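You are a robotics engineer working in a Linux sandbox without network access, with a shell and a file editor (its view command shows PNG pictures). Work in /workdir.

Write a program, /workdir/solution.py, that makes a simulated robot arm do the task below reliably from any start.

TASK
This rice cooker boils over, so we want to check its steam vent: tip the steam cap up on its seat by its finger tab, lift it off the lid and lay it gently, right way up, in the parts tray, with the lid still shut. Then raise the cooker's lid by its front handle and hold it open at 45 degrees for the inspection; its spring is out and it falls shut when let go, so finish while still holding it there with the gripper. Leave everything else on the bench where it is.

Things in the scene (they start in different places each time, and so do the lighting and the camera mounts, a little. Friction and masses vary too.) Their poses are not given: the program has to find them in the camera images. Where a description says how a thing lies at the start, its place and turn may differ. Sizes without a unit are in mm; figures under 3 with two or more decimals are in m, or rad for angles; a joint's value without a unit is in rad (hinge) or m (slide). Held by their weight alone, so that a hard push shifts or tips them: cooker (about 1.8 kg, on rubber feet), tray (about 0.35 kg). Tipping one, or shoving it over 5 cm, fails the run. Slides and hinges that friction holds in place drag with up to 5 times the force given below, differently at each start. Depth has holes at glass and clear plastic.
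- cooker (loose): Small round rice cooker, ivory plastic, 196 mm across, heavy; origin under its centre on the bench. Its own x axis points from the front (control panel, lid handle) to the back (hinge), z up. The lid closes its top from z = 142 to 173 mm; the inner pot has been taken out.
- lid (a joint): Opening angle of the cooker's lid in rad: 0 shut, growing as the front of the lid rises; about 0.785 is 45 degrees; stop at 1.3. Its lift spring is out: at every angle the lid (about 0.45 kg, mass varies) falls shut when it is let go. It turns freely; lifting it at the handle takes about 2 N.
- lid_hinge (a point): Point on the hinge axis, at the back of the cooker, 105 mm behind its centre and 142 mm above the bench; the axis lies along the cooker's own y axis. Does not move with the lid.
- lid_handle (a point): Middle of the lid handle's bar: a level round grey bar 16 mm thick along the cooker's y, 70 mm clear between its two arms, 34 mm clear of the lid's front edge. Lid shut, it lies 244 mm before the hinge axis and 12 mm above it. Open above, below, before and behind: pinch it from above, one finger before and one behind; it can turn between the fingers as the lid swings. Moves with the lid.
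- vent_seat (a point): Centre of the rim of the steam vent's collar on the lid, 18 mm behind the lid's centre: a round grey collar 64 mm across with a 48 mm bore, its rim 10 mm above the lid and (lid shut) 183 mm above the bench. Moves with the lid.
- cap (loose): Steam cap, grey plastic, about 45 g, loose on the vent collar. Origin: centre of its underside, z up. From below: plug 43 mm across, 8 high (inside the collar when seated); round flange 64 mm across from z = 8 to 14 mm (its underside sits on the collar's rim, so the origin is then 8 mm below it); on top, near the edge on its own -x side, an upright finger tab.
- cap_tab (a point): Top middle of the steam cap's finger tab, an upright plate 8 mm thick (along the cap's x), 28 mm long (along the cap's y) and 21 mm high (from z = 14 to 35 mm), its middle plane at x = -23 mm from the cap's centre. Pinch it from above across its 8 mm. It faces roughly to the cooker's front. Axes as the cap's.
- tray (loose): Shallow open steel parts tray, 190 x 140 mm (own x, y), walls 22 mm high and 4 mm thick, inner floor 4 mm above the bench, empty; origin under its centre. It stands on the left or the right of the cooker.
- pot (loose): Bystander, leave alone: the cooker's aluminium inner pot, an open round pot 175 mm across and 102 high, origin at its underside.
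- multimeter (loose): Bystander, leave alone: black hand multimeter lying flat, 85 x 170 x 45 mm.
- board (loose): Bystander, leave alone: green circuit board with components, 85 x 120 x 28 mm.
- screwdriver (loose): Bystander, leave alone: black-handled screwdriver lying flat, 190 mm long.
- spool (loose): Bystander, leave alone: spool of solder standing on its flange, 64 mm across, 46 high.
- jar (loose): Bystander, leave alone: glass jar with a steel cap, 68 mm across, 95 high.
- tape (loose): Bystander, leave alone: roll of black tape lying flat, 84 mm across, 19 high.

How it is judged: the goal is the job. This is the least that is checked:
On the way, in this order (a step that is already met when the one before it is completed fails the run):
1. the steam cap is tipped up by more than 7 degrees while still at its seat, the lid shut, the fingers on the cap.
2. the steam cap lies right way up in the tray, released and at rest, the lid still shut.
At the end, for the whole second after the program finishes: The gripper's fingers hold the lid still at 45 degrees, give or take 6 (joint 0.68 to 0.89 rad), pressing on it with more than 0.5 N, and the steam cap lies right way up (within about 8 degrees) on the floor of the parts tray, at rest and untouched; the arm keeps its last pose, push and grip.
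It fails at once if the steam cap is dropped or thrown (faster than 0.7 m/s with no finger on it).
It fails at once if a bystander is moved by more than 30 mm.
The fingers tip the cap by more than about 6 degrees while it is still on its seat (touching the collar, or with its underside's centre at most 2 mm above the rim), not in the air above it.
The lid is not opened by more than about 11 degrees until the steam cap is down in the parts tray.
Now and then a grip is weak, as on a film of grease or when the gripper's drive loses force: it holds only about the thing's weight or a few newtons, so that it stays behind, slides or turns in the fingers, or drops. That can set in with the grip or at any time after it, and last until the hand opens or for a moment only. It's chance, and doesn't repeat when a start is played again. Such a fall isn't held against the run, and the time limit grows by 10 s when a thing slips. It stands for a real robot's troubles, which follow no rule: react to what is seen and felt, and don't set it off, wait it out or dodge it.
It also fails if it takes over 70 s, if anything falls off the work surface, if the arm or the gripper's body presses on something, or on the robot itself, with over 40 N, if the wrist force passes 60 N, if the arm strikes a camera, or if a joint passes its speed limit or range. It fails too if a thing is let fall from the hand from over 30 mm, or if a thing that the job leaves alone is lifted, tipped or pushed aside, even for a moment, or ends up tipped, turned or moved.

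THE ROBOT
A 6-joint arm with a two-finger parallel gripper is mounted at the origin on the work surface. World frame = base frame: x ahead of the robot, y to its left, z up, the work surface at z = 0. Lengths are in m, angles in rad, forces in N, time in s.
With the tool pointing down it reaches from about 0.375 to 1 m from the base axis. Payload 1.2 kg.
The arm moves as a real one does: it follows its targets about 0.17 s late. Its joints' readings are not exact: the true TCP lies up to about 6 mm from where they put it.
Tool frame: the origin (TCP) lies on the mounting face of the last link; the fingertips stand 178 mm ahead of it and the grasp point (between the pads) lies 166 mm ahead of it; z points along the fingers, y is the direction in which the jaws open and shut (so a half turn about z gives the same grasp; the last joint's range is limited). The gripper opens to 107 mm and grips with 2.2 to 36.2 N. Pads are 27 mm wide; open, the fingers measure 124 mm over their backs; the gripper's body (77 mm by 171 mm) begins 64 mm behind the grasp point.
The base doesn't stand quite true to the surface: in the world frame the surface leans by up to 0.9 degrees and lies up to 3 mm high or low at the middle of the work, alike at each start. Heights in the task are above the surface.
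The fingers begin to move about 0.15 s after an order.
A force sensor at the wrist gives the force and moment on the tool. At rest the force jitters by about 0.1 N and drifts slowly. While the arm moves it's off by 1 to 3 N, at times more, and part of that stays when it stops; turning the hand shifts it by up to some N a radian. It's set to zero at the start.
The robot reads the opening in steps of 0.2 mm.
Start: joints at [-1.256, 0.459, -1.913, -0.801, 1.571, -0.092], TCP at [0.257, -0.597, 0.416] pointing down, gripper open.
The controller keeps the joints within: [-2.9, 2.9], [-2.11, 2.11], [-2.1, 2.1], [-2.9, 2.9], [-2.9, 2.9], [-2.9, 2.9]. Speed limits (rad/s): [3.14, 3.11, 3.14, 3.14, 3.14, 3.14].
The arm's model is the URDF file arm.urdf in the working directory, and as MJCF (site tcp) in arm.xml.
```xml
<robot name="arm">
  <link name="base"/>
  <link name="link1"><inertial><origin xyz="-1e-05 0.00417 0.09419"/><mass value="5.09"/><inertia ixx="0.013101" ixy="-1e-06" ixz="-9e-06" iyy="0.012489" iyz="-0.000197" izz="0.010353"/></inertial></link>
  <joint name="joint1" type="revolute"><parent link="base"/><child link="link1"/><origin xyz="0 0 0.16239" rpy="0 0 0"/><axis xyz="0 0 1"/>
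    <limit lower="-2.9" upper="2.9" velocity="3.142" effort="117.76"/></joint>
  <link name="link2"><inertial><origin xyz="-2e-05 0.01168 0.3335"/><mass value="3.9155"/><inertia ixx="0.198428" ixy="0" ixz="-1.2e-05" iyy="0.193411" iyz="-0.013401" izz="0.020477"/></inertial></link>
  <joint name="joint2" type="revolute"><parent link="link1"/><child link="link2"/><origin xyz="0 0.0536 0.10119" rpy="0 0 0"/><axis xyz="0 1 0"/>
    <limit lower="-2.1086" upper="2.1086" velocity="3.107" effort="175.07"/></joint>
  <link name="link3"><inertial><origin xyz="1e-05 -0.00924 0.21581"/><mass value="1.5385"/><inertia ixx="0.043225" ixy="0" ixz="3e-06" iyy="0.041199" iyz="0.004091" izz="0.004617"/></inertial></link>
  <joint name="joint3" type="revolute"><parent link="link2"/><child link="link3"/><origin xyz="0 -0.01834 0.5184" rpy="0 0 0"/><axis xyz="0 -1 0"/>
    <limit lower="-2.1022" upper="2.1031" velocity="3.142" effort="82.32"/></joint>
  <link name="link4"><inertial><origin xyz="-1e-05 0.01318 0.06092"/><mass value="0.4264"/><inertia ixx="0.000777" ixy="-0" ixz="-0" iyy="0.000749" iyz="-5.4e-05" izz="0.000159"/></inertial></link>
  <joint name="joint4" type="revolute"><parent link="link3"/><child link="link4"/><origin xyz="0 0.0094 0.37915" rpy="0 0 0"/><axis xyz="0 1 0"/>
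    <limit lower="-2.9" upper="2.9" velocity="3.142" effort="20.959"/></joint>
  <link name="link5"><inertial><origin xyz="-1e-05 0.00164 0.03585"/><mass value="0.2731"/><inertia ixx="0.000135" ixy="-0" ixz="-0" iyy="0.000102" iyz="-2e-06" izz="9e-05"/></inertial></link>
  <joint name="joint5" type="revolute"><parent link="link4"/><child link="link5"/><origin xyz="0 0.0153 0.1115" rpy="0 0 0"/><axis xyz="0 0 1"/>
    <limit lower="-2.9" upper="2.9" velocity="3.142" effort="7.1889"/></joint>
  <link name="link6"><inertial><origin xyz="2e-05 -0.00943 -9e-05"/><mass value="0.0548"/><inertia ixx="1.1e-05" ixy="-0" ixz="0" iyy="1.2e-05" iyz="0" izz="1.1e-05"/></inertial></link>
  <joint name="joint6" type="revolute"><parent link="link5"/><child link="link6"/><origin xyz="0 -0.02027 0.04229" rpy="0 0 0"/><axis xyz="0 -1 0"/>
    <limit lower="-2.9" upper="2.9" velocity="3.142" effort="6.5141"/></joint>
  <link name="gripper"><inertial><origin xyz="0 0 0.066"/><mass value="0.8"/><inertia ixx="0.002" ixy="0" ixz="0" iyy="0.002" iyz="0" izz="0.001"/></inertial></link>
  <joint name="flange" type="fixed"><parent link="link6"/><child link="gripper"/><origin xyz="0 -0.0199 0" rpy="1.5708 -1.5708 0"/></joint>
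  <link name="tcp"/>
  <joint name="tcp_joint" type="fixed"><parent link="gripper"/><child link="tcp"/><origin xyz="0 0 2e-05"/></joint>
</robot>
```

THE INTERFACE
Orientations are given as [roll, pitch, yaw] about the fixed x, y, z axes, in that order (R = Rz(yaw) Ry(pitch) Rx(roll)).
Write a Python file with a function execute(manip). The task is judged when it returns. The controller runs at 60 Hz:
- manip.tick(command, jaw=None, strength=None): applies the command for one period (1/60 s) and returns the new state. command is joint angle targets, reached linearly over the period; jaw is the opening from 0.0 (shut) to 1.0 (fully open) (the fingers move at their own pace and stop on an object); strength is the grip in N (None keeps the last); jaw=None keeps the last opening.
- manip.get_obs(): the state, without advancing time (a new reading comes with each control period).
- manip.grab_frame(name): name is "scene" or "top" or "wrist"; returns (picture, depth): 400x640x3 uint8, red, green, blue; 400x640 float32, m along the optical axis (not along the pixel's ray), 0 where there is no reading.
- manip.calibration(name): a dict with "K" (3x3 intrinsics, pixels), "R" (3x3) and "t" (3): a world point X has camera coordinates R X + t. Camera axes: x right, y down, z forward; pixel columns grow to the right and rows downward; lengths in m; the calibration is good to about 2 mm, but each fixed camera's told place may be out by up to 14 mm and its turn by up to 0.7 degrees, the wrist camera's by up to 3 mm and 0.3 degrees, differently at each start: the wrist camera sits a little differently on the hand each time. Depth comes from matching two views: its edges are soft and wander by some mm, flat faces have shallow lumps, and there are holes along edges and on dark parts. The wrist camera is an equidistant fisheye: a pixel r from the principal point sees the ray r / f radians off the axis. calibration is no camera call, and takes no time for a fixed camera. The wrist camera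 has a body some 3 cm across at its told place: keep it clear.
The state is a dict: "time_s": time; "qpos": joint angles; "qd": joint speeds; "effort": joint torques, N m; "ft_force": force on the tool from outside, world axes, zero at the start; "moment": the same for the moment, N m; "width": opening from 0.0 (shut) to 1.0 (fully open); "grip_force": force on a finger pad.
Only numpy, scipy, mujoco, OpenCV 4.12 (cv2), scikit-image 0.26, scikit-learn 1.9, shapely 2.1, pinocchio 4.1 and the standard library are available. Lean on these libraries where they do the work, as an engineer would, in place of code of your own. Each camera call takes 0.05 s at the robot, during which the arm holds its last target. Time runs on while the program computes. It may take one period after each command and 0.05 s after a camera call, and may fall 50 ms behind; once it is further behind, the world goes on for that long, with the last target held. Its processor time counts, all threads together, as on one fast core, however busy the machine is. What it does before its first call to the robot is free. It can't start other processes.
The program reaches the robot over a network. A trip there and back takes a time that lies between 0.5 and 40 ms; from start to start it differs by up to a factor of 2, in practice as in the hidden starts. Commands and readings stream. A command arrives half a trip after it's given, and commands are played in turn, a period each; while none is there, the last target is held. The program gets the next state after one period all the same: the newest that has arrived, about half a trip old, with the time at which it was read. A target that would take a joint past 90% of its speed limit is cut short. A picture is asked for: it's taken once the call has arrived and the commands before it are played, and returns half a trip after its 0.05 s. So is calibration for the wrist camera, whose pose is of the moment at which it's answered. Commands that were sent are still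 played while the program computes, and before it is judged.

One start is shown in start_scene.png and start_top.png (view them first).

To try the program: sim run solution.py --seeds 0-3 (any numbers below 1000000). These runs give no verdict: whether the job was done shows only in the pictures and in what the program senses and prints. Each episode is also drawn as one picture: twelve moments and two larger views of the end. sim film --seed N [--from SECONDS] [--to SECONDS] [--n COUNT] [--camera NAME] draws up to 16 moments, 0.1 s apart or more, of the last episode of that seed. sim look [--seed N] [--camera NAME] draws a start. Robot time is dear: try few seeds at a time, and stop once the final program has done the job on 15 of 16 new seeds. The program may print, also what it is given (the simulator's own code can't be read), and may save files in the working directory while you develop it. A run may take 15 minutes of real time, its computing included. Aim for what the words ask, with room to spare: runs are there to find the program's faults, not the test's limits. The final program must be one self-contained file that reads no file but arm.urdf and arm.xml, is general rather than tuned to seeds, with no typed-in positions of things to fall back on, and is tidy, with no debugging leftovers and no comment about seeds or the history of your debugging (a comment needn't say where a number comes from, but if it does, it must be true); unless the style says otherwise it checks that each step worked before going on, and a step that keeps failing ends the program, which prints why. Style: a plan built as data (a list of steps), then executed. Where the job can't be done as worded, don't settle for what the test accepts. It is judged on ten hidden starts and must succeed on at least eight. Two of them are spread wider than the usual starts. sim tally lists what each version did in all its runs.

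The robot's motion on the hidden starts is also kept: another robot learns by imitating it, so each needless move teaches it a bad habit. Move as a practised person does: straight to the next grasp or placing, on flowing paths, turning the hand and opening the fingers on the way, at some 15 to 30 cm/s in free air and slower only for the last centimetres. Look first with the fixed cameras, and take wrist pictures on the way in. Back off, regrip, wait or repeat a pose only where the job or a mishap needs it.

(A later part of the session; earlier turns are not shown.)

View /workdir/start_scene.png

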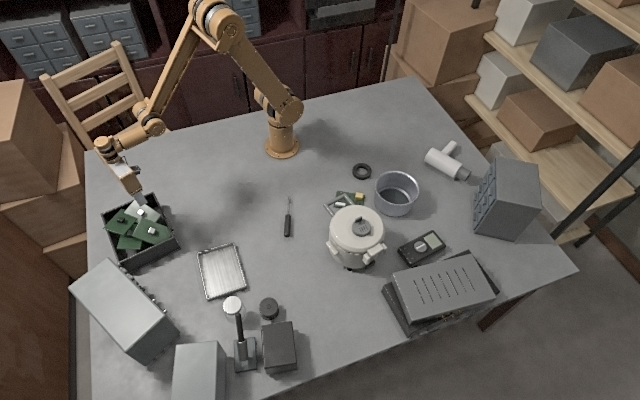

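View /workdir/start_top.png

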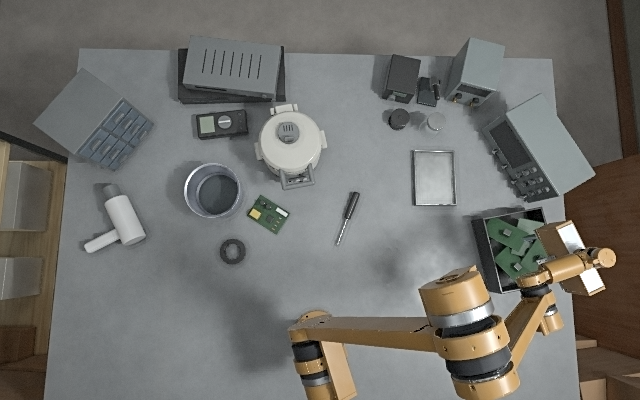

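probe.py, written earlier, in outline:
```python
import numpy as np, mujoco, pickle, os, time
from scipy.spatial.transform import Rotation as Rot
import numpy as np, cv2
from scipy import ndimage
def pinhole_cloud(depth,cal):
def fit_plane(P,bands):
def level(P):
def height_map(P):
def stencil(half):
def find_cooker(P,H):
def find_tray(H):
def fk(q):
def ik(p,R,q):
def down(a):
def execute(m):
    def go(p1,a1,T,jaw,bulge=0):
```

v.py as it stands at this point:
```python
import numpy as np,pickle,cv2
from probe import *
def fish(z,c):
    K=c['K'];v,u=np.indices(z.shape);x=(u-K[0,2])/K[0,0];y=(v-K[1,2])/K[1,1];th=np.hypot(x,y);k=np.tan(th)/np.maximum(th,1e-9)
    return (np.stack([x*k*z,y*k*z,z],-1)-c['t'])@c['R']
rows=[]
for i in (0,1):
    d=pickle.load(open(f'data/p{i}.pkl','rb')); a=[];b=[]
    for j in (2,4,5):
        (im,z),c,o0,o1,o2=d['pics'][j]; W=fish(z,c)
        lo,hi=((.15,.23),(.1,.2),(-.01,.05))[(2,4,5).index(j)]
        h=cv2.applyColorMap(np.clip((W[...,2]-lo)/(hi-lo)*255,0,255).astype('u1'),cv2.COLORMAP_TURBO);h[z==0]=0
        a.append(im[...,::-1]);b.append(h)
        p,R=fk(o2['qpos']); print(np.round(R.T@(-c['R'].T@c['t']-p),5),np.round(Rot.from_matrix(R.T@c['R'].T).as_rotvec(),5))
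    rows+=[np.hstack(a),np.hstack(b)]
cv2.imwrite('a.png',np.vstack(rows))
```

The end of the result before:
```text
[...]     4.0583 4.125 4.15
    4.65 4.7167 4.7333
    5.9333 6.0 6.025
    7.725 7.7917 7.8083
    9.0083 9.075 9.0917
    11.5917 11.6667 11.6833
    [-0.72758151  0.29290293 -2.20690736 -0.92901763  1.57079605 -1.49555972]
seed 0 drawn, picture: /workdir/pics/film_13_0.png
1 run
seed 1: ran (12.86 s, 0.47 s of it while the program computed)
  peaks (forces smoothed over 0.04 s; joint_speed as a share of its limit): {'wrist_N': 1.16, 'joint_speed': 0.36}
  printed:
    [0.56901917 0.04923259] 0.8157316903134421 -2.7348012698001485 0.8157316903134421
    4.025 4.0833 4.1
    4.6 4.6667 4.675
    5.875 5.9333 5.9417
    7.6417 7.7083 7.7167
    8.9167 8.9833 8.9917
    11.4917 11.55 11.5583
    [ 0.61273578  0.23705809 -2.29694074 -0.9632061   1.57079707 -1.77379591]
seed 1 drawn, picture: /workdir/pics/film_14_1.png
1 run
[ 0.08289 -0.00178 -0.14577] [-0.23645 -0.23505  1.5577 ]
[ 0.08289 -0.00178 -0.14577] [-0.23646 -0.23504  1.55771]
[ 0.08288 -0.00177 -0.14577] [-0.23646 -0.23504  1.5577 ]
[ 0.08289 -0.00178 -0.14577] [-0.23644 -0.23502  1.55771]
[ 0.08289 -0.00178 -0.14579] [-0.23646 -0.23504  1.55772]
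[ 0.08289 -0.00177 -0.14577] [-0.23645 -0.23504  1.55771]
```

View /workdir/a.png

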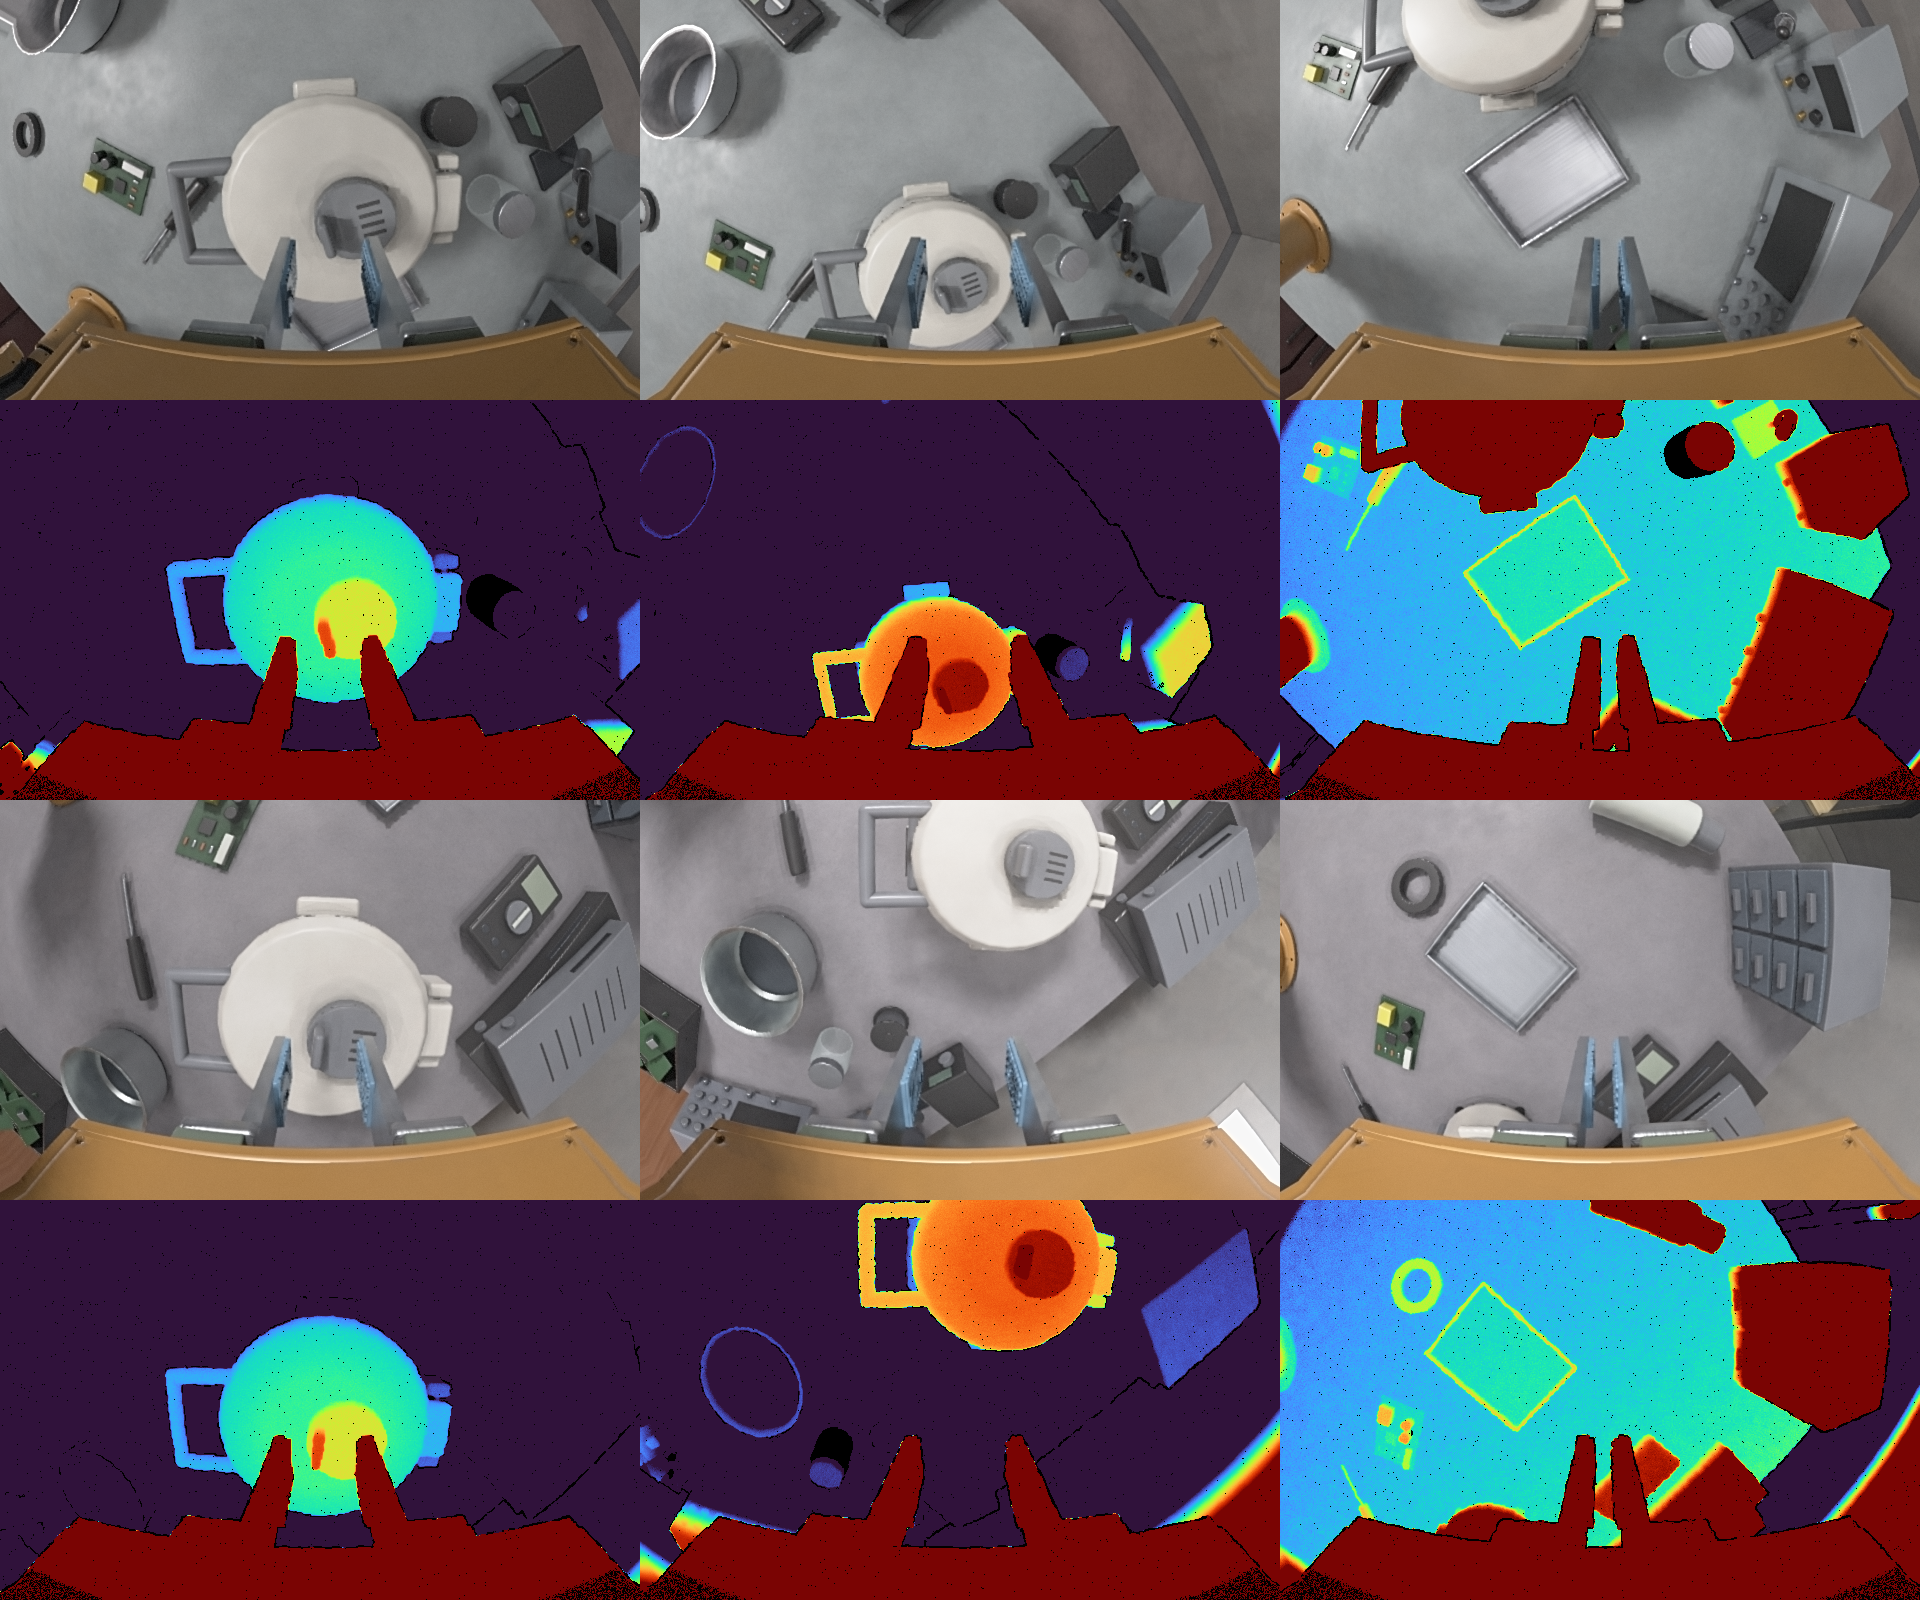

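```bash
cd /workdir; cat > probe2.py <<'E'
import numpy as np, pickle
def execute(m):
    o=m.get_obs(); S={'q':o['qpos'].copy()}; pics=[]
    def go(q1,T,log=False):
        q0=S['q']; q1=np.array(q1); n=int(T*60)
        for i in range(1,n+1):
            t=i/n; s=t if log else t**3*(10-15*t+6*t*t)
            o=m.tick(q0+(q1-q0)*s)
            if log and i%10==0: print(np.round([(q0+(q1-q0)*s)[3],*o['qpos'][3:5],*o['effort'][3:5]],3),np.round(o['ft_force'],1))
        S['q']=q1
    go([-0.3,0.7,-1.3,2.45,-1.571,0],3.2)
    go([-0.3,0.7,-1.3,2.89,-1.571,0],3,True)
    go(S['q'],0.5,True)
    pickle.dump([m.grab_frame('scene'),m.grab_frame('top')],open('data/fold.pkl','wb'))
E
sim run probe2.py --seeds 1
```

```text
seed 1: ran (8.12 s)
  peaks (forces smoothed over 0.04 s; joint_speed as a share of its limit): {'wrist_N': 0.46, 'joint_speed': 0.6}
  printed:
    [ 2.474  2.454 -1.57   1.973 -0.079] [-5.6  2.7 -1.1]
    [ 2.499  2.475 -1.571  1.954 -0.087] [-6.4  3.  -1. ]
    [ 2.523  2.499 -1.571  1.983 -0.081] [-5.1  2.4 -1.6]
    [ 2.548  2.524 -1.571  2.011 -0.083] [-5.4  2.9 -1.3]
    [ 2.572  2.548 -1.571  2.035 -0.078] [-5.2  3.4 -1. ]
    [ 2.597  2.572 -1.571  2.061 -0.081] [-5.   2.3 -0.4]
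    [ 2.621  2.597 -1.571  2.084 -0.086] [-4.4  2.5  0.9]
    [ 2.646  2.621 -1.571  2.113 -0.079] [-4.3  2.8 -0.1]
    [ 2.67   2.646 -1.571  2.131 -0.069] [-4.3  1.9 -0.8]
    [ 2.694  2.67  -1.571  2.15  -0.082] [-4.2  2.8 -0. ]
    [ 2.719  2.695 -1.571  2.175 -0.069] [-4.9  2.3  0.4]
    [ 2.743  2.719 -1.571  2.196 -0.069] [-4.8  2.9  0.2]
    [ 2.768  2.744 -1.571  2.213 -0.084] [-4.7  2.4  0.1]
    [ 2.792  2.768 -1.571  2.238 -0.061] [-4.   2.7  0.7]
    [ 2.817  2.792 -1.571  2.244 -0.053] [-4.8  2.4 -0.3]
    [ 2.841  2.817 -1.571  2.256 -0.059] [-4.   2.6  0.4]
    [ 2.866  2.841 -1.571  2.271 -0.061] [-4.4  1.8  1.2]
    [ 2.89   2.866 -1.571  2.285 -0.05 ] [-4.8  3.3  0.7]
    [ 2.89   2.885 -1.571  2.206 -0.063] [-4.7  2.6 -0.1]
    [ 2.89   2.889 -1.571  2.276 -0.051] [-4.3  2.7  0.3]
    [ 2.89   2.89  -1.571  2.292 -0.049] [-4.2  2.5  0.4]
seed 1 drawn, picture: /workdir/pics/film_15_1.png
1 run
```

View /workdir/pics/film_15_1.png

```bash
cd /workdir; python -c "
import pickle,cv2,numpy as np
a,b=pickle.load(open('data/fold.pkl','rb'))
cv2.imwrite('a.png',np.hstack([cv2.resize(x[:,:,::-1],None,fx=3,fy=3,interpolation=cv2.INTER_CUBIC) for x in (a[0][0:300,100:400],b[0][50:350,250:550])]))"
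```

View /workdir/a.png

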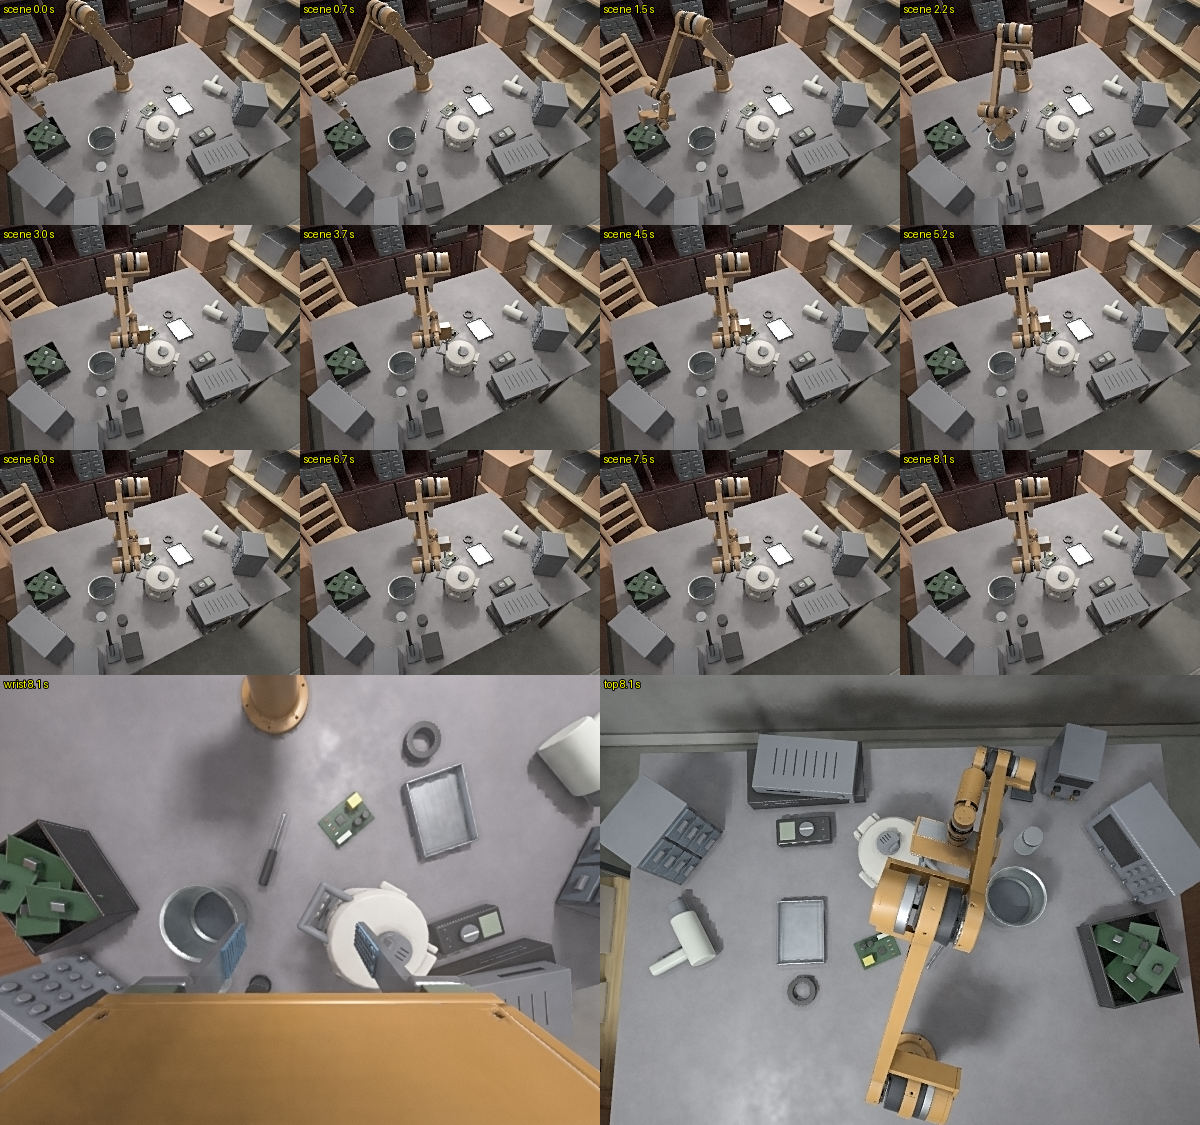

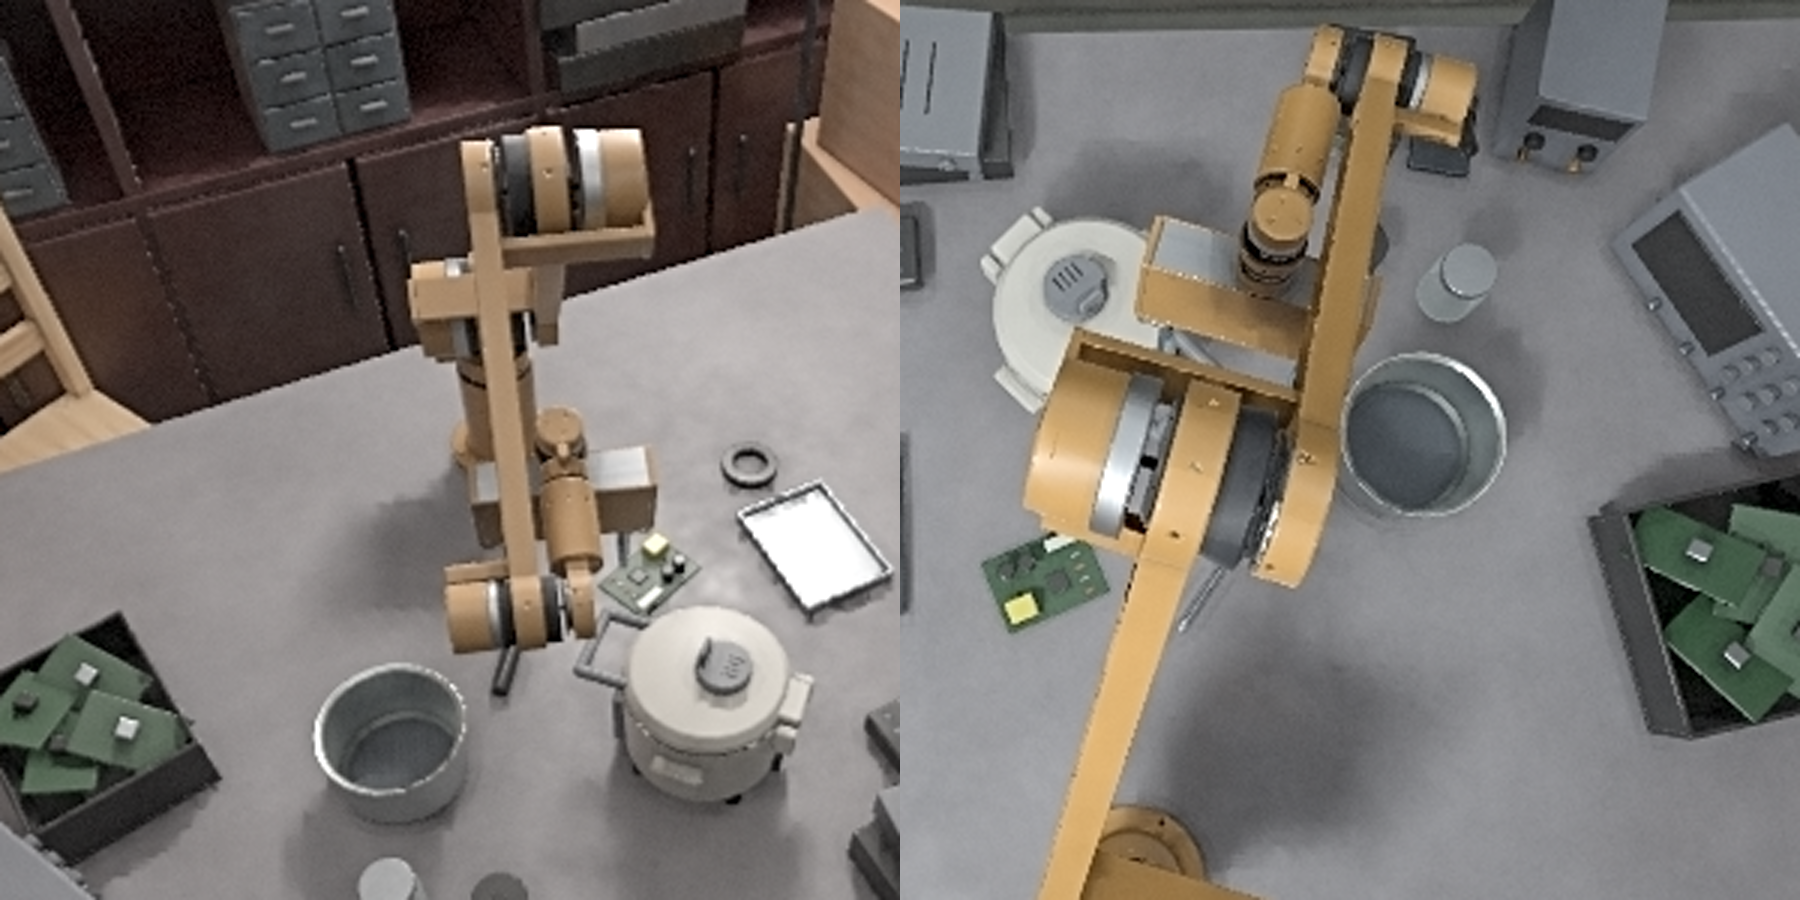

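```bash
cd /workdir; cat > v.py <<'E'
import numpy as np,pickle,cv2
from probe import *
np.set_printoptions(precision=4,suppress=True,linewidth=160)
def fish(z,c):
    K=c['K'];v,u=np.indices(z.shape);x=(u-K[0,2])/K[0,0];y=(v-K[1,2])/K[1,1];th=np.hypot(x,y);k=np.tan(th)/np.maximum(th,1e-9)
    return (np.stack([x*k*z,y*k*z,z],-1)-c['t'])@c['R']
def ortho(P,lo,hi,x0,y0,n,cell):
    ij=np.round((P[:,:2]-[x0,y0])/cell).astype(int);k=(ij>=0).all(1)&(ij<n).all(1)
    H=np.full(n,-1.);np.maximum.at(H,tuple(ij[k].T),P[k,2])
    h=cv2.applyColorMap(np.clip((H-lo)/(hi-lo)*255,0,255).astype('u1'),cv2.COLORMAP_TURBO);h[H==-1]=0
    return h[::-1,::-1],H
if __name__=='__main__':
  d=pickle.load(open('data/s3.pkl','rb'));(im,z),c=d['top'];P,_=level(pinhole_cloud(z,c));P=P[P[:,2]<.4]
  h,H=ortho(P,0,.3,0,-1,(200,400),.005)
  for x in range(30,100,5): print(x,' '.join('%3d'%max(0,1000*H[x*2:x*2+10,y*2:y*2+10].max()) for y in range(180,15,-5)))
  cv2.imwrite('a.png',cv2.resize(h,None,fx=3,fy=3,interpolation=0))
  for i in (0,1):
    d=pickle.load(open(f'data/p{i}.pkl','rb')); print('top',d['ck'][:2])
    for j in range(6):
        (im,z),c,o0,o1,o2=d['pics'][j]; W=fish(z,c)[z>0]; p,R=fk(o2['qpos'])
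        B=W[(np.abs(W[:,2])<.03)&(np.hypot(*(W[:,:2]-p[:2]).T)<.4)]; pl=fit_plane(B,(.02,.01,.005,.003))
        h=W[:,2]-W[:,:2]@pl[:2]-pl[2]; T=(W-p)@R
        k=(np.hypot(*(W[:,:2]-d['ck'][0]).T)<.08)&(T[:,2]>.02)
        fl=k&(h>.185)&(h<.195); tb=k&(h>.205)
        f=(T[:,2]>-.005)&(T[:,2]<.02)&(np.abs(T[:,0])<.03)&(np.abs(T[:,1])<.05)
        a,b=T[f&(T[:,1]>0)],T[f&(T[:,1]<0)]
        print(j,p,pl,(pl@[.57,0,1]).round(4),np.median(h[fl]).round(4),np.median(h[tb]).round(4),W[tb].mean(0),'fing',np.median(a,0),np.median(b,0),np.percentile(T[f,2],98).round(4))
E
python v.py 2>&1 | grep -v -i warn
```

View /workdir/a.png

```text
  return _methods._mean(a, axis=axis, dtype=dtype,
  ret = ret.dtype.type(ret / rcount)
  print(j,p,pl,(pl@[.57,0,1]).round(4),np.median(h[fl]).round(4),np.median(h[tb]).round(4),W[tb].mean(0),'fing',np.median(a,0),np.median(b,0),np.percentile(T[f,2],98).round(4))
  ret = um.true_divide(
30   7   5  40  49  76  79   6   6   7   6  15   5   7   8  28  25   7   9  27  19   8   9   8   6   5   6   9 399 399 395 154   0   0
35   5   7   6  70  80  78   7   7   6   8   7   6   7   9  31  13  10   5  29  30   7   7   6   7   5   7   7  87  89 316 274 229 115
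40   7   7  14  78  81  57   5   4   4   9 100  99  97  95   8  19   9   6   7  29   9   8   6   7   6   6   5   6   7  74  79 183  80
45   6   9  35  69  61   7   7   7   8  37  99  13  25  97   7   6   6 168 165 166  51   7   8  22  15  19  19  10   7   6 187 184 182
50   7   6 213 234   5   6   6   7   7  32 102  69  58  98   7   8   7 165 175 179 174 130   6  20  11  10  20   9   7   6 184 185 185
55  36 234 235 235 232   6   9   8   5  10 101 104 102  97   4   8   7 174 177 208 180 172  22  23   9  11  20   7   6 183 184 184 184
60 221 235 235 236 235 222   8   6   6   6   6  12   9   8   6   7   7 174 193 210 188 173  18  24  19  19  22   8 176 184 185 185 184
65 191 233 235 235 234 234   7  36  43  51  46  39   7   5   8   7   6 165 175 188 172 141  50   9   9  97  94   8 186 185 184 185 170
70 127 217 234 234 235 231   7  34  42  50  50  42   7   7   6   7   7  23  59 163 165  50  51   9   8  99 102  21 180 186 186 182 117
75   0 143 229 237 233   8   7  63  60 100 103 103 104 106 102   7   9   5   8  30  40  53  86  87 151  79 150 157 154  14 182 164   0
80   0   0 195 205   5   5   9  71 104 105 106 109 105 105 103   7   7   6   9   5   5  90  91  89 114 148 155 156 157  32   4  48  40
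85  18  68   6  10   4   6  10  65 105 107 105 107 105 104 103   8   7   4   6   8   6  92  91  91  75  69 155 158 156 120   8   3   6
90  11   7   5   5   5   5   8  61 106 110 106 106 105 105 105   8   7   6   5   8   9  85  91  88  66   5 155 156 153 136  20   6   5
95   2   8   5   7   6   9   5  51 102 103 103  99  96  71  73   4   6   7   5   4   5   5  39  33  12   5 149 148 123 107   7   3   5
top (array([ 0.5557, -0.1404]), np.float64(-0.8028217807744878))
0 [ 0.5519 -0.1373  0.3031] [ 0.0079 -0.0053  0.0014] 0.0059 0.1895 0.21 [ 0.5491 -0.1461  0.2246] fing [0.0101 0.0219 0.0019] [ 0.0112 -0.02    0.0014] 0.018
1 [ 0.5522 -0.1368  0.303 ] [ 0.0078 -0.0053  0.0015] 0.006 0.1894 0.2101 [ 0.5486 -0.145   0.2231] fing [0.0099 0.0223 0.0017] [ 0.0113 -0.0204  0.0018] 0.0173
2 [ 0.5558 -0.1381  0.2664] [ 0.0077 -0.0054  0.0015] 0.0059 0.1895 0.21 [ 0.5502 -0.1455  0.2181] fing [0.0101 0.022  0.0024] [ 0.0111 -0.0205  0.0021] 0.017
3 [ 0.5743 -0.0661  0.3769] [ 0.0081 -0.0064  0.002 ] 0.0067 0.1891 0.2101 [ 0.5633 -0.1321  0.2477] fing [0.0096 0.027  0.0014] [ 0.0108 -0.0242  0.0019] 0.0171
4 [ 0.6062 -0.073   0.3522] [ 0.0083 -0.0056  0.0016] 0.0063 0.1894 0.2102 [ 0.5584 -0.1308  0.2354] fing [0.0096 0.0269 0.0019] [ 0.0106 -0.0242  0.0019] 0.0168
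5 [ 0.4756 -0.3432  0.2944] [ 0.0051 -0.0067  0.0016] 0.0045 0.189 nan [nan nan nan] fing [0.0115 0.0099 0.0023] [ 0.0114 -0.0083  0.0019] 0.0178
top (array([0.569 , 0.0492]), np.float64(0.8157316903134421))
0 [0.5652 0.0449 0.3032] [ 0.0135 -0.0058 -0.0002] 0.0076 0.189 0.2096 [0.581  0.0305 0.2268] fing [0.011  0.0191 0.0022] [ 0.0113 -0.0222  0.0017] 0.0185
1 [0.5656 0.0455 0.303 ] [ 0.0137 -0.0058 -0.0001] 0.0077 0.189 0.2098 [0.5828 0.0311 0.2275] fing [0.0114 0.0192 0.0018] [ 0.0113 -0.0225  0.0019] 0.0167
2 [0.5712 0.0455 0.2679] [ 0.0138 -0.0059 -0.0004] 0.0075 0.189 0.2094 [0.5814 0.0299 0.2189] fing [0.0113 0.019  0.0015] [ 0.0115 -0.0219  0.002 ] 0.0169
3 [ 0.5742 -0.0758  0.3605] [ 0.0127 -0.0082 -0.0002] 0.0071 0.1889 0.209 [0.5797 0.026  0.2157] fing [0.0102 0.0243 0.001 ] [ 0.0104 -0.0271  0.0013] 0.0183
4 [ 0.6042 -0.0833  0.3361] [ 0.0124 -0.0082 -0.0004] 0.0067 0.189 0.2091 [0.58   0.026  0.2154] fing [0.0103 0.0242 0.0013] [ 0.0103 -0.0272  0.0016] 0.0178
5 [0.4457 0.3863 0.3336] [ 0.0148 -0.0018  0.0004] 0.0089 nan nan [nan nan nan] fing [0.0119 0.0069 0.0021] [ 0.0125 -0.011   0.0016] 0.0179
```

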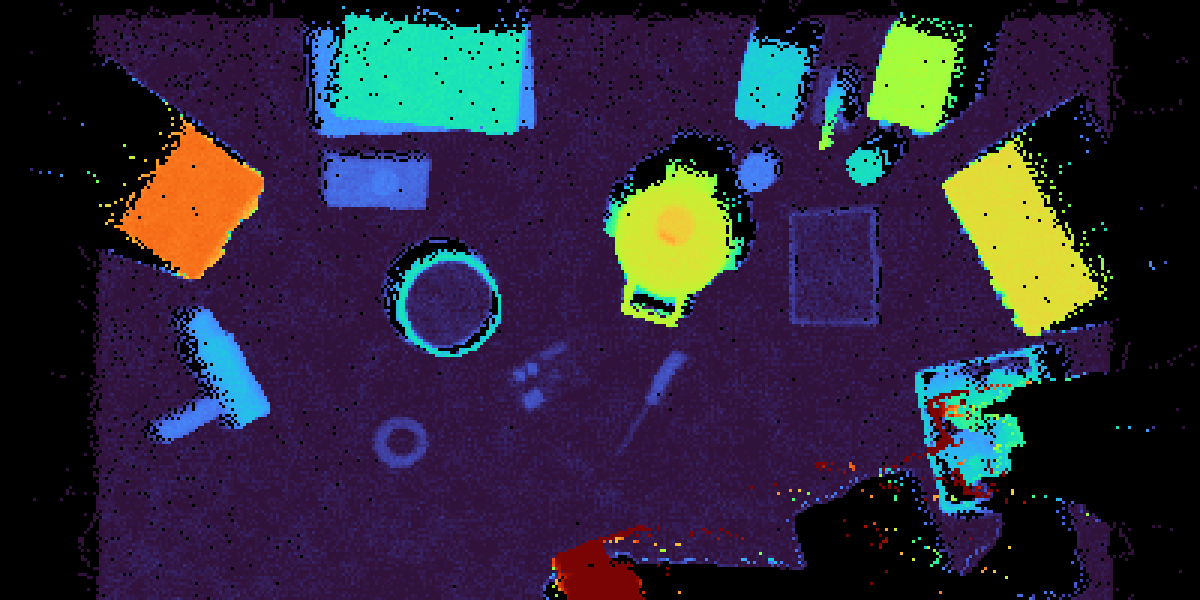

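```bash
cd /workdir; cat > v2.py <<'E'
from v import *
out=[]
for i in (0,1):
    d=pickle.load(open(f'data/p{i}.pkl','rb'))
    (im,z),c,o0,o1,o2=d['pics'][2]; W=fish(z,c)[z>0]; p,R=fk(o2['qpos'])
    B=W[(np.abs(W[:,2])<.03)&(np.hypot(*(W[:,:2]-p[:2]).T)<.4)]; pl=fit_plane(B,(.02,.01,.005,.003))
    T=(W-p)@R; L=np.c_[T[:,1],T[:,0],W[:,2]-W[:,:2]@pl[:2]-pl[2]]
    h,_=ortho(L[T[:,2]>.025],.1,.215,-.17,-.13,(340,260),.001)
    a=cv2.resize(np.rot90(h).copy(),None,fx=2.5,fy=2.5,interpolation=0)
    s=np.zeros((650,850,3),'u1')
    k=np.abs(L[:,1])<.02
    for x,zz in L[k][:,[0,2]]: cv2.circle(s,(int((x+.17)*2500),int((.35-zz)*2500)),0,(255,255,255))
    for g in range(0,35): cv2.line(s,(0,int((.35-g/100)*2500)),(20 if g%5 else 60,int((.35-g/100)*2500)),(0,255,0))
    out.append(np.vstack([a,s]))
    print(o2['width']*107)
    for zz in np.arange(-.07,.02,.01):
        k=(np.abs(T[:,2]-zz)<.003)&(T[:,1]>0)&(T[:,1]<.1)
        if k.any(): print(round(zz,3),np.percentile(T[k,0],[3,50,97]),np.percentile(T[k,1],[3,50,97]))
cv2.imwrite('a.png',np.hstack(out))
E
python v2.py
```

View /workdir/a.png

```text
37.395878606219554
-0.07 [0.0061 0.0174 0.0185] [0.0226 0.0308 0.0517]
-0.06 [-0.0033  0.0116  0.0129] [0.0223 0.0242 0.0436]
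-0.05 [-0.0102  0.0107  0.013 ] [0.0226 0.0231 0.0295]
-0.04 [-0.0127  0.0068  0.0129] [0.0213 0.0229 0.0287]
-0.03 [-0.0198  0.011   0.0129] [0.0198 0.0223 0.0312]
-0.02 [-0.0096  0.0106  0.0127] [0.0198 0.0218 0.0299]
-0.01 [-0.0111  0.0107  0.0126] [0.0197 0.0213 0.0285]
0.0 [-0.0244  0.0111  0.0128] [0.0197 0.0216 0.0295]
0.01 [-0.0298  0.0082  0.0129] [0.02   0.024  0.0345]
37.395878606219554
-0.07 [0.0072 0.0179 0.019 ] [0.0194 0.0283 0.0495]
-0.06 [-0.0009  0.0123  0.0134] [0.0197 0.0215 0.0442]
-0.05 [-0.009   0.0122  0.0134] [0.0195 0.0204 0.0283]
-0.04 [-0.0109  0.0075  0.0134] [0.0181 0.02   0.0506]
-0.03 [-0.0133  0.0118  0.0133] [0.0167 0.0194 0.0291]
-0.02 [-0.0179  0.0117  0.0136] [0.0167 0.019  0.0272]
-0.01 [-0.0172  0.0113  0.0131] [0.0167 0.0186 0.0272]
0.0 [-0.0155  0.0117  0.0132] [0.0168 0.0184 0.0253]
0.01 [-0.0165  0.0097  0.0129] [0.017  0.0193 0.0296]
```

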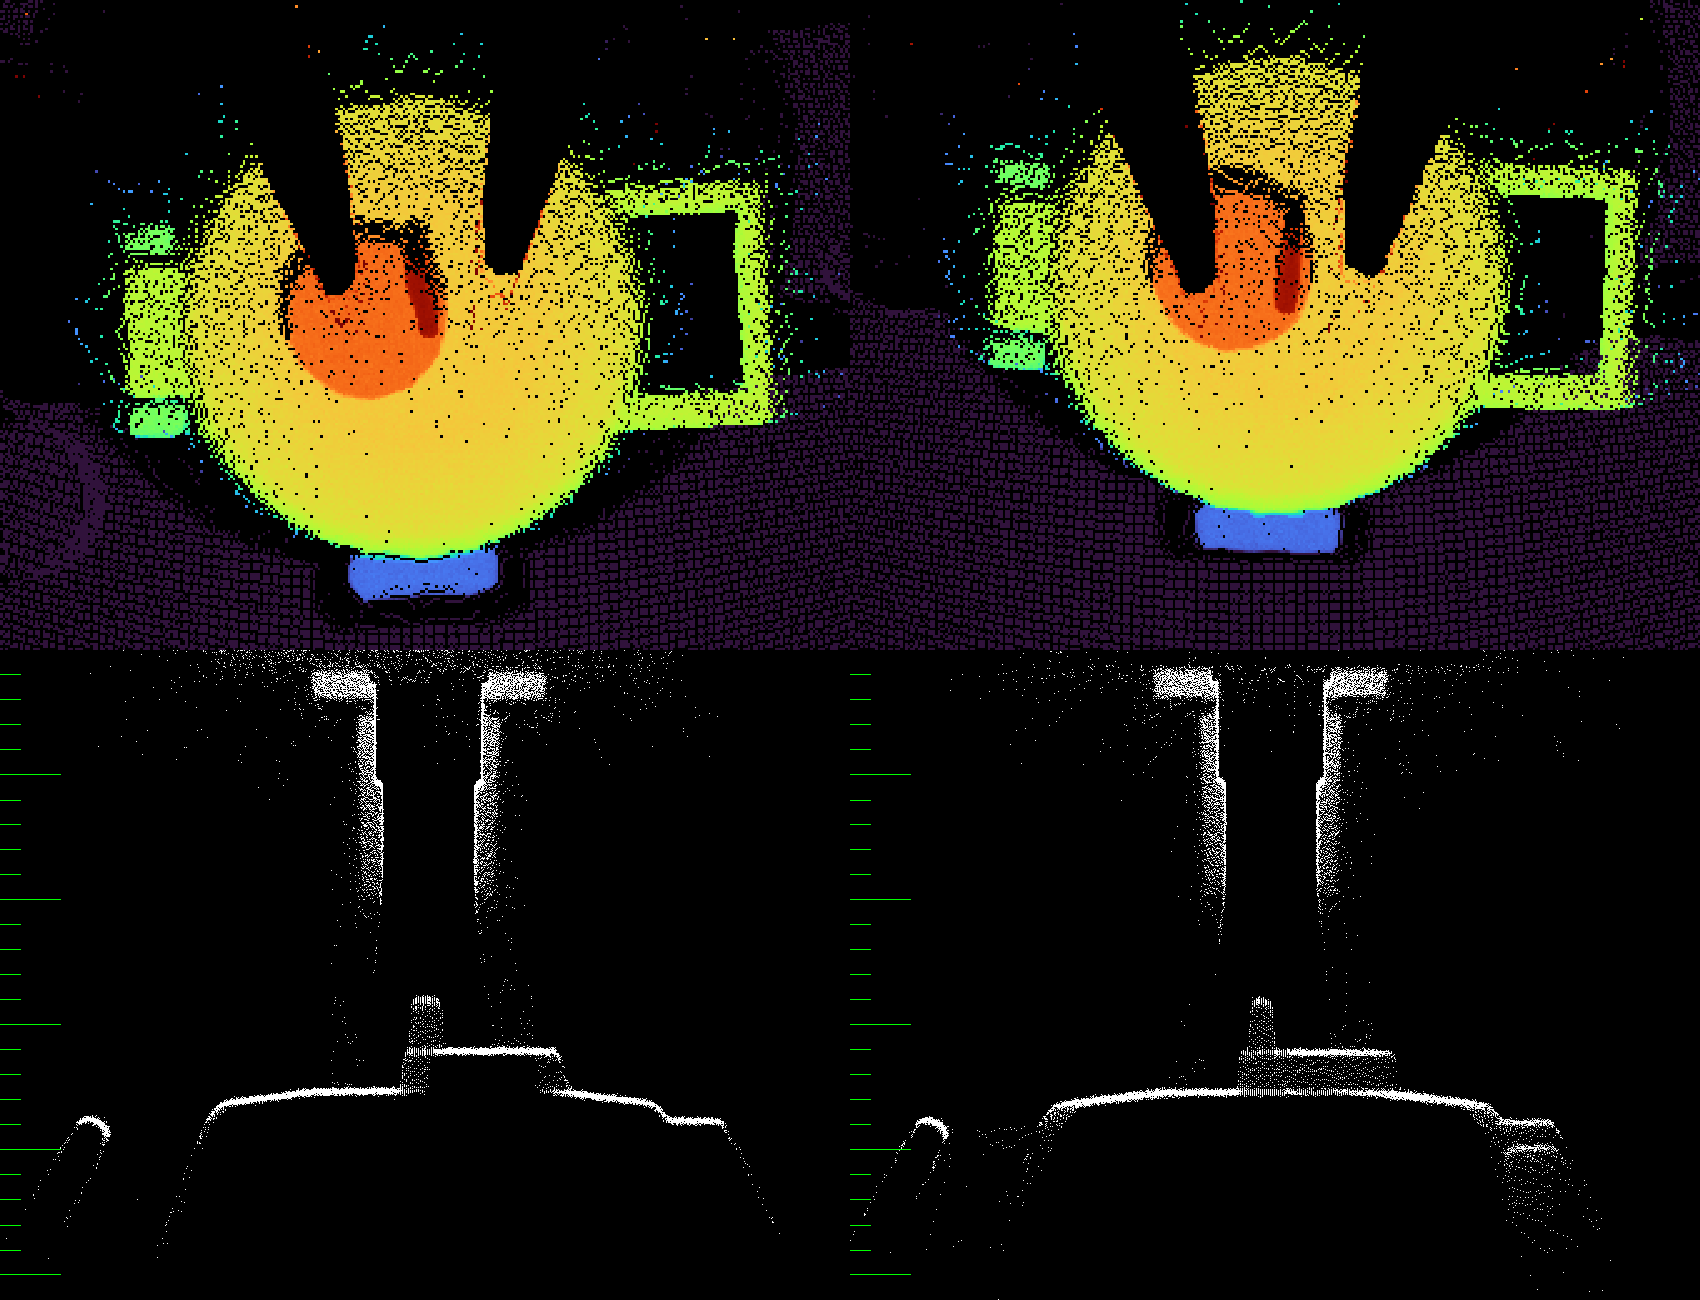

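```bash
cd /workdir; cat > v3.py <<'E'
from probe import *
from scipy.interpolate import CubicHermiteSpline
np.set_printoptions(precision=3,suppress=True,linewidth=160)
q0=np.array([-1.256,0.459,-1.913,-0.801,1.571,-0.092])
for tab,yaw in (([.57,0,.27],0),([.56,-.14,.27],-.8),([.52,.14,.27],.8)):
  s=[ik(np.array(tab),down(yaw+k),np.array([0,.7,-1.3,2.7,-1.571,x])) for k in (0,np.pi) for x in (-1.5,1.5)]
  for q in s: q[5]=(q[5]+np.pi)%(2*np.pi)-np.pi
  q1=min(s,key=lambda q:abs(q[5])); p,R=fk(q1); dq=(ik(p-[0,0,.01],R,q1)-q1)/.01
  for g in (0.25,):
    Q=CubicHermiteSpline([0,1],[q0,q1],[q1-q0,dq*g])(np.linspace(0,1,13))
    P=np.array([fk(q)[0] for q in Q]);T=np.array([fk(q)[0]-.166*fk(q)[1][:,2] for q in Q])
    print(q1,np.linalg.norm(np.diff(P,axis=0),axis=1).sum(),np.linalg.norm(np.diff(T,axis=0),axis=1).sum(),np.linalg.norm(P[-1]-P[0]));print(np.c_[P,T,Q[:,3]])
E
python v3.py
```

```text
[-0.105  0.8   -1.174  2.739 -1.571  1.465] 0.8857710184045987 0.7601286441652599 0.6740504553792606
[[ 0.257 -0.597  0.25   0.257 -0.597  0.416 -0.801]
 [ 0.25  -0.556  0.227  0.31  -0.578  0.38  -0.48 ]
 [ 0.244 -0.524  0.238  0.364 -0.543  0.352 -0.118]
 [ 0.26  -0.511  0.276  0.414 -0.493  0.335  0.273]
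 [ 0.315 -0.511  0.317  0.46  -0.432  0.331  0.678]
 [ 0.405 -0.499  0.337  0.499 -0.362  0.337  1.083]
 [ 0.501 -0.45   0.327  0.529 -0.288  0.351  1.473]
 [ 0.571 -0.362  0.302  0.548 -0.213  0.372  1.836]
 [ 0.602 -0.255  0.281  0.558 -0.144  0.397  2.157]
 [ 0.601 -0.151  0.275  0.563 -0.085  0.422  2.421]
 [ 0.588 -0.07   0.279  0.566 -0.039  0.441  2.616]
 [ 0.575 -0.018  0.281  0.569 -0.01   0.447  2.726]
 [ 0.57  -0.     0.27   0.57  -0.     0.436  2.739]]
[-0.349  0.814 -1.145  2.754 -1.571 -1.12 ] 0.7870229759793376 0.6238451687129304 0.548328189625142
[[ 0.257 -0.597  0.25   0.257 -0.597  0.416 -0.801]
 [ 0.238 -0.563  0.227  0.298 -0.586  0.38  -0.479]
 [ 0.221 -0.536  0.238  0.339 -0.561  0.352 -0.115]
 [ 0.224 -0.531  0.276  0.379 -0.524  0.335  0.278]
 [ 0.266 -0.543  0.318  0.418 -0.478  0.331  0.684]
 [ 0.342 -0.549  0.337  0.453 -0.426  0.337  1.09 ]
 [ 0.431 -0.524  0.327  0.483 -0.369  0.351  1.483]
 [ 0.503 -0.46   0.302  0.507 -0.31   0.372  1.847]
 [ 0.545 -0.371  0.281  0.524 -0.254  0.397  2.169]
 [ 0.561 -0.28   0.275  0.538 -0.207  0.422  2.435]
 [ 0.563 -0.205  0.279  0.549 -0.171  0.441  2.63 ]
 [ 0.561 -0.157  0.281  0.557 -0.148  0.447  2.741]
 [ 0.56  -0.14   0.27   0.56  -0.14   0.436  2.754]]
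[ 0.151  0.741 -1.294  2.677 -1.571  0.922] 0.9896740988234752 0.8906648421958706 0.7825046698995143
[[ 0.257 -0.597  0.25   0.257 -0.597  0.416 -0.801]
 [ 0.261 -0.547  0.226  0.322 -0.567  0.379 -0.486]
 [ 0.265 -0.504  0.238  0.385 -0.517  0.351 -0.129]
 [ 0.29  -0.48   0.276  0.442 -0.45   0.335  0.255]
 [ 0.354 -0.465  0.317  0.49  -0.371  0.331  0.653]
 [ 0.45  -0.431  0.336  0.526 -0.283  0.337  1.051]
 [ 0.545 -0.356  0.326  0.546 -0.191  0.351  1.436]
 [ 0.603 -0.244  0.301  0.552 -0.102  0.371  1.792]
 [ 0.613 -0.121  0.281  0.548 -0.022  0.396  2.108]
 [ 0.59  -0.011  0.274  0.538  0.045  0.422  2.367]
 [ 0.556  0.072  0.279  0.528  0.096  0.441  2.558]
 [ 0.53   0.123  0.281  0.522  0.128  0.447  2.666]
 [ 0.52   0.14   0.27   0.52   0.14   0.436  2.677]]
```

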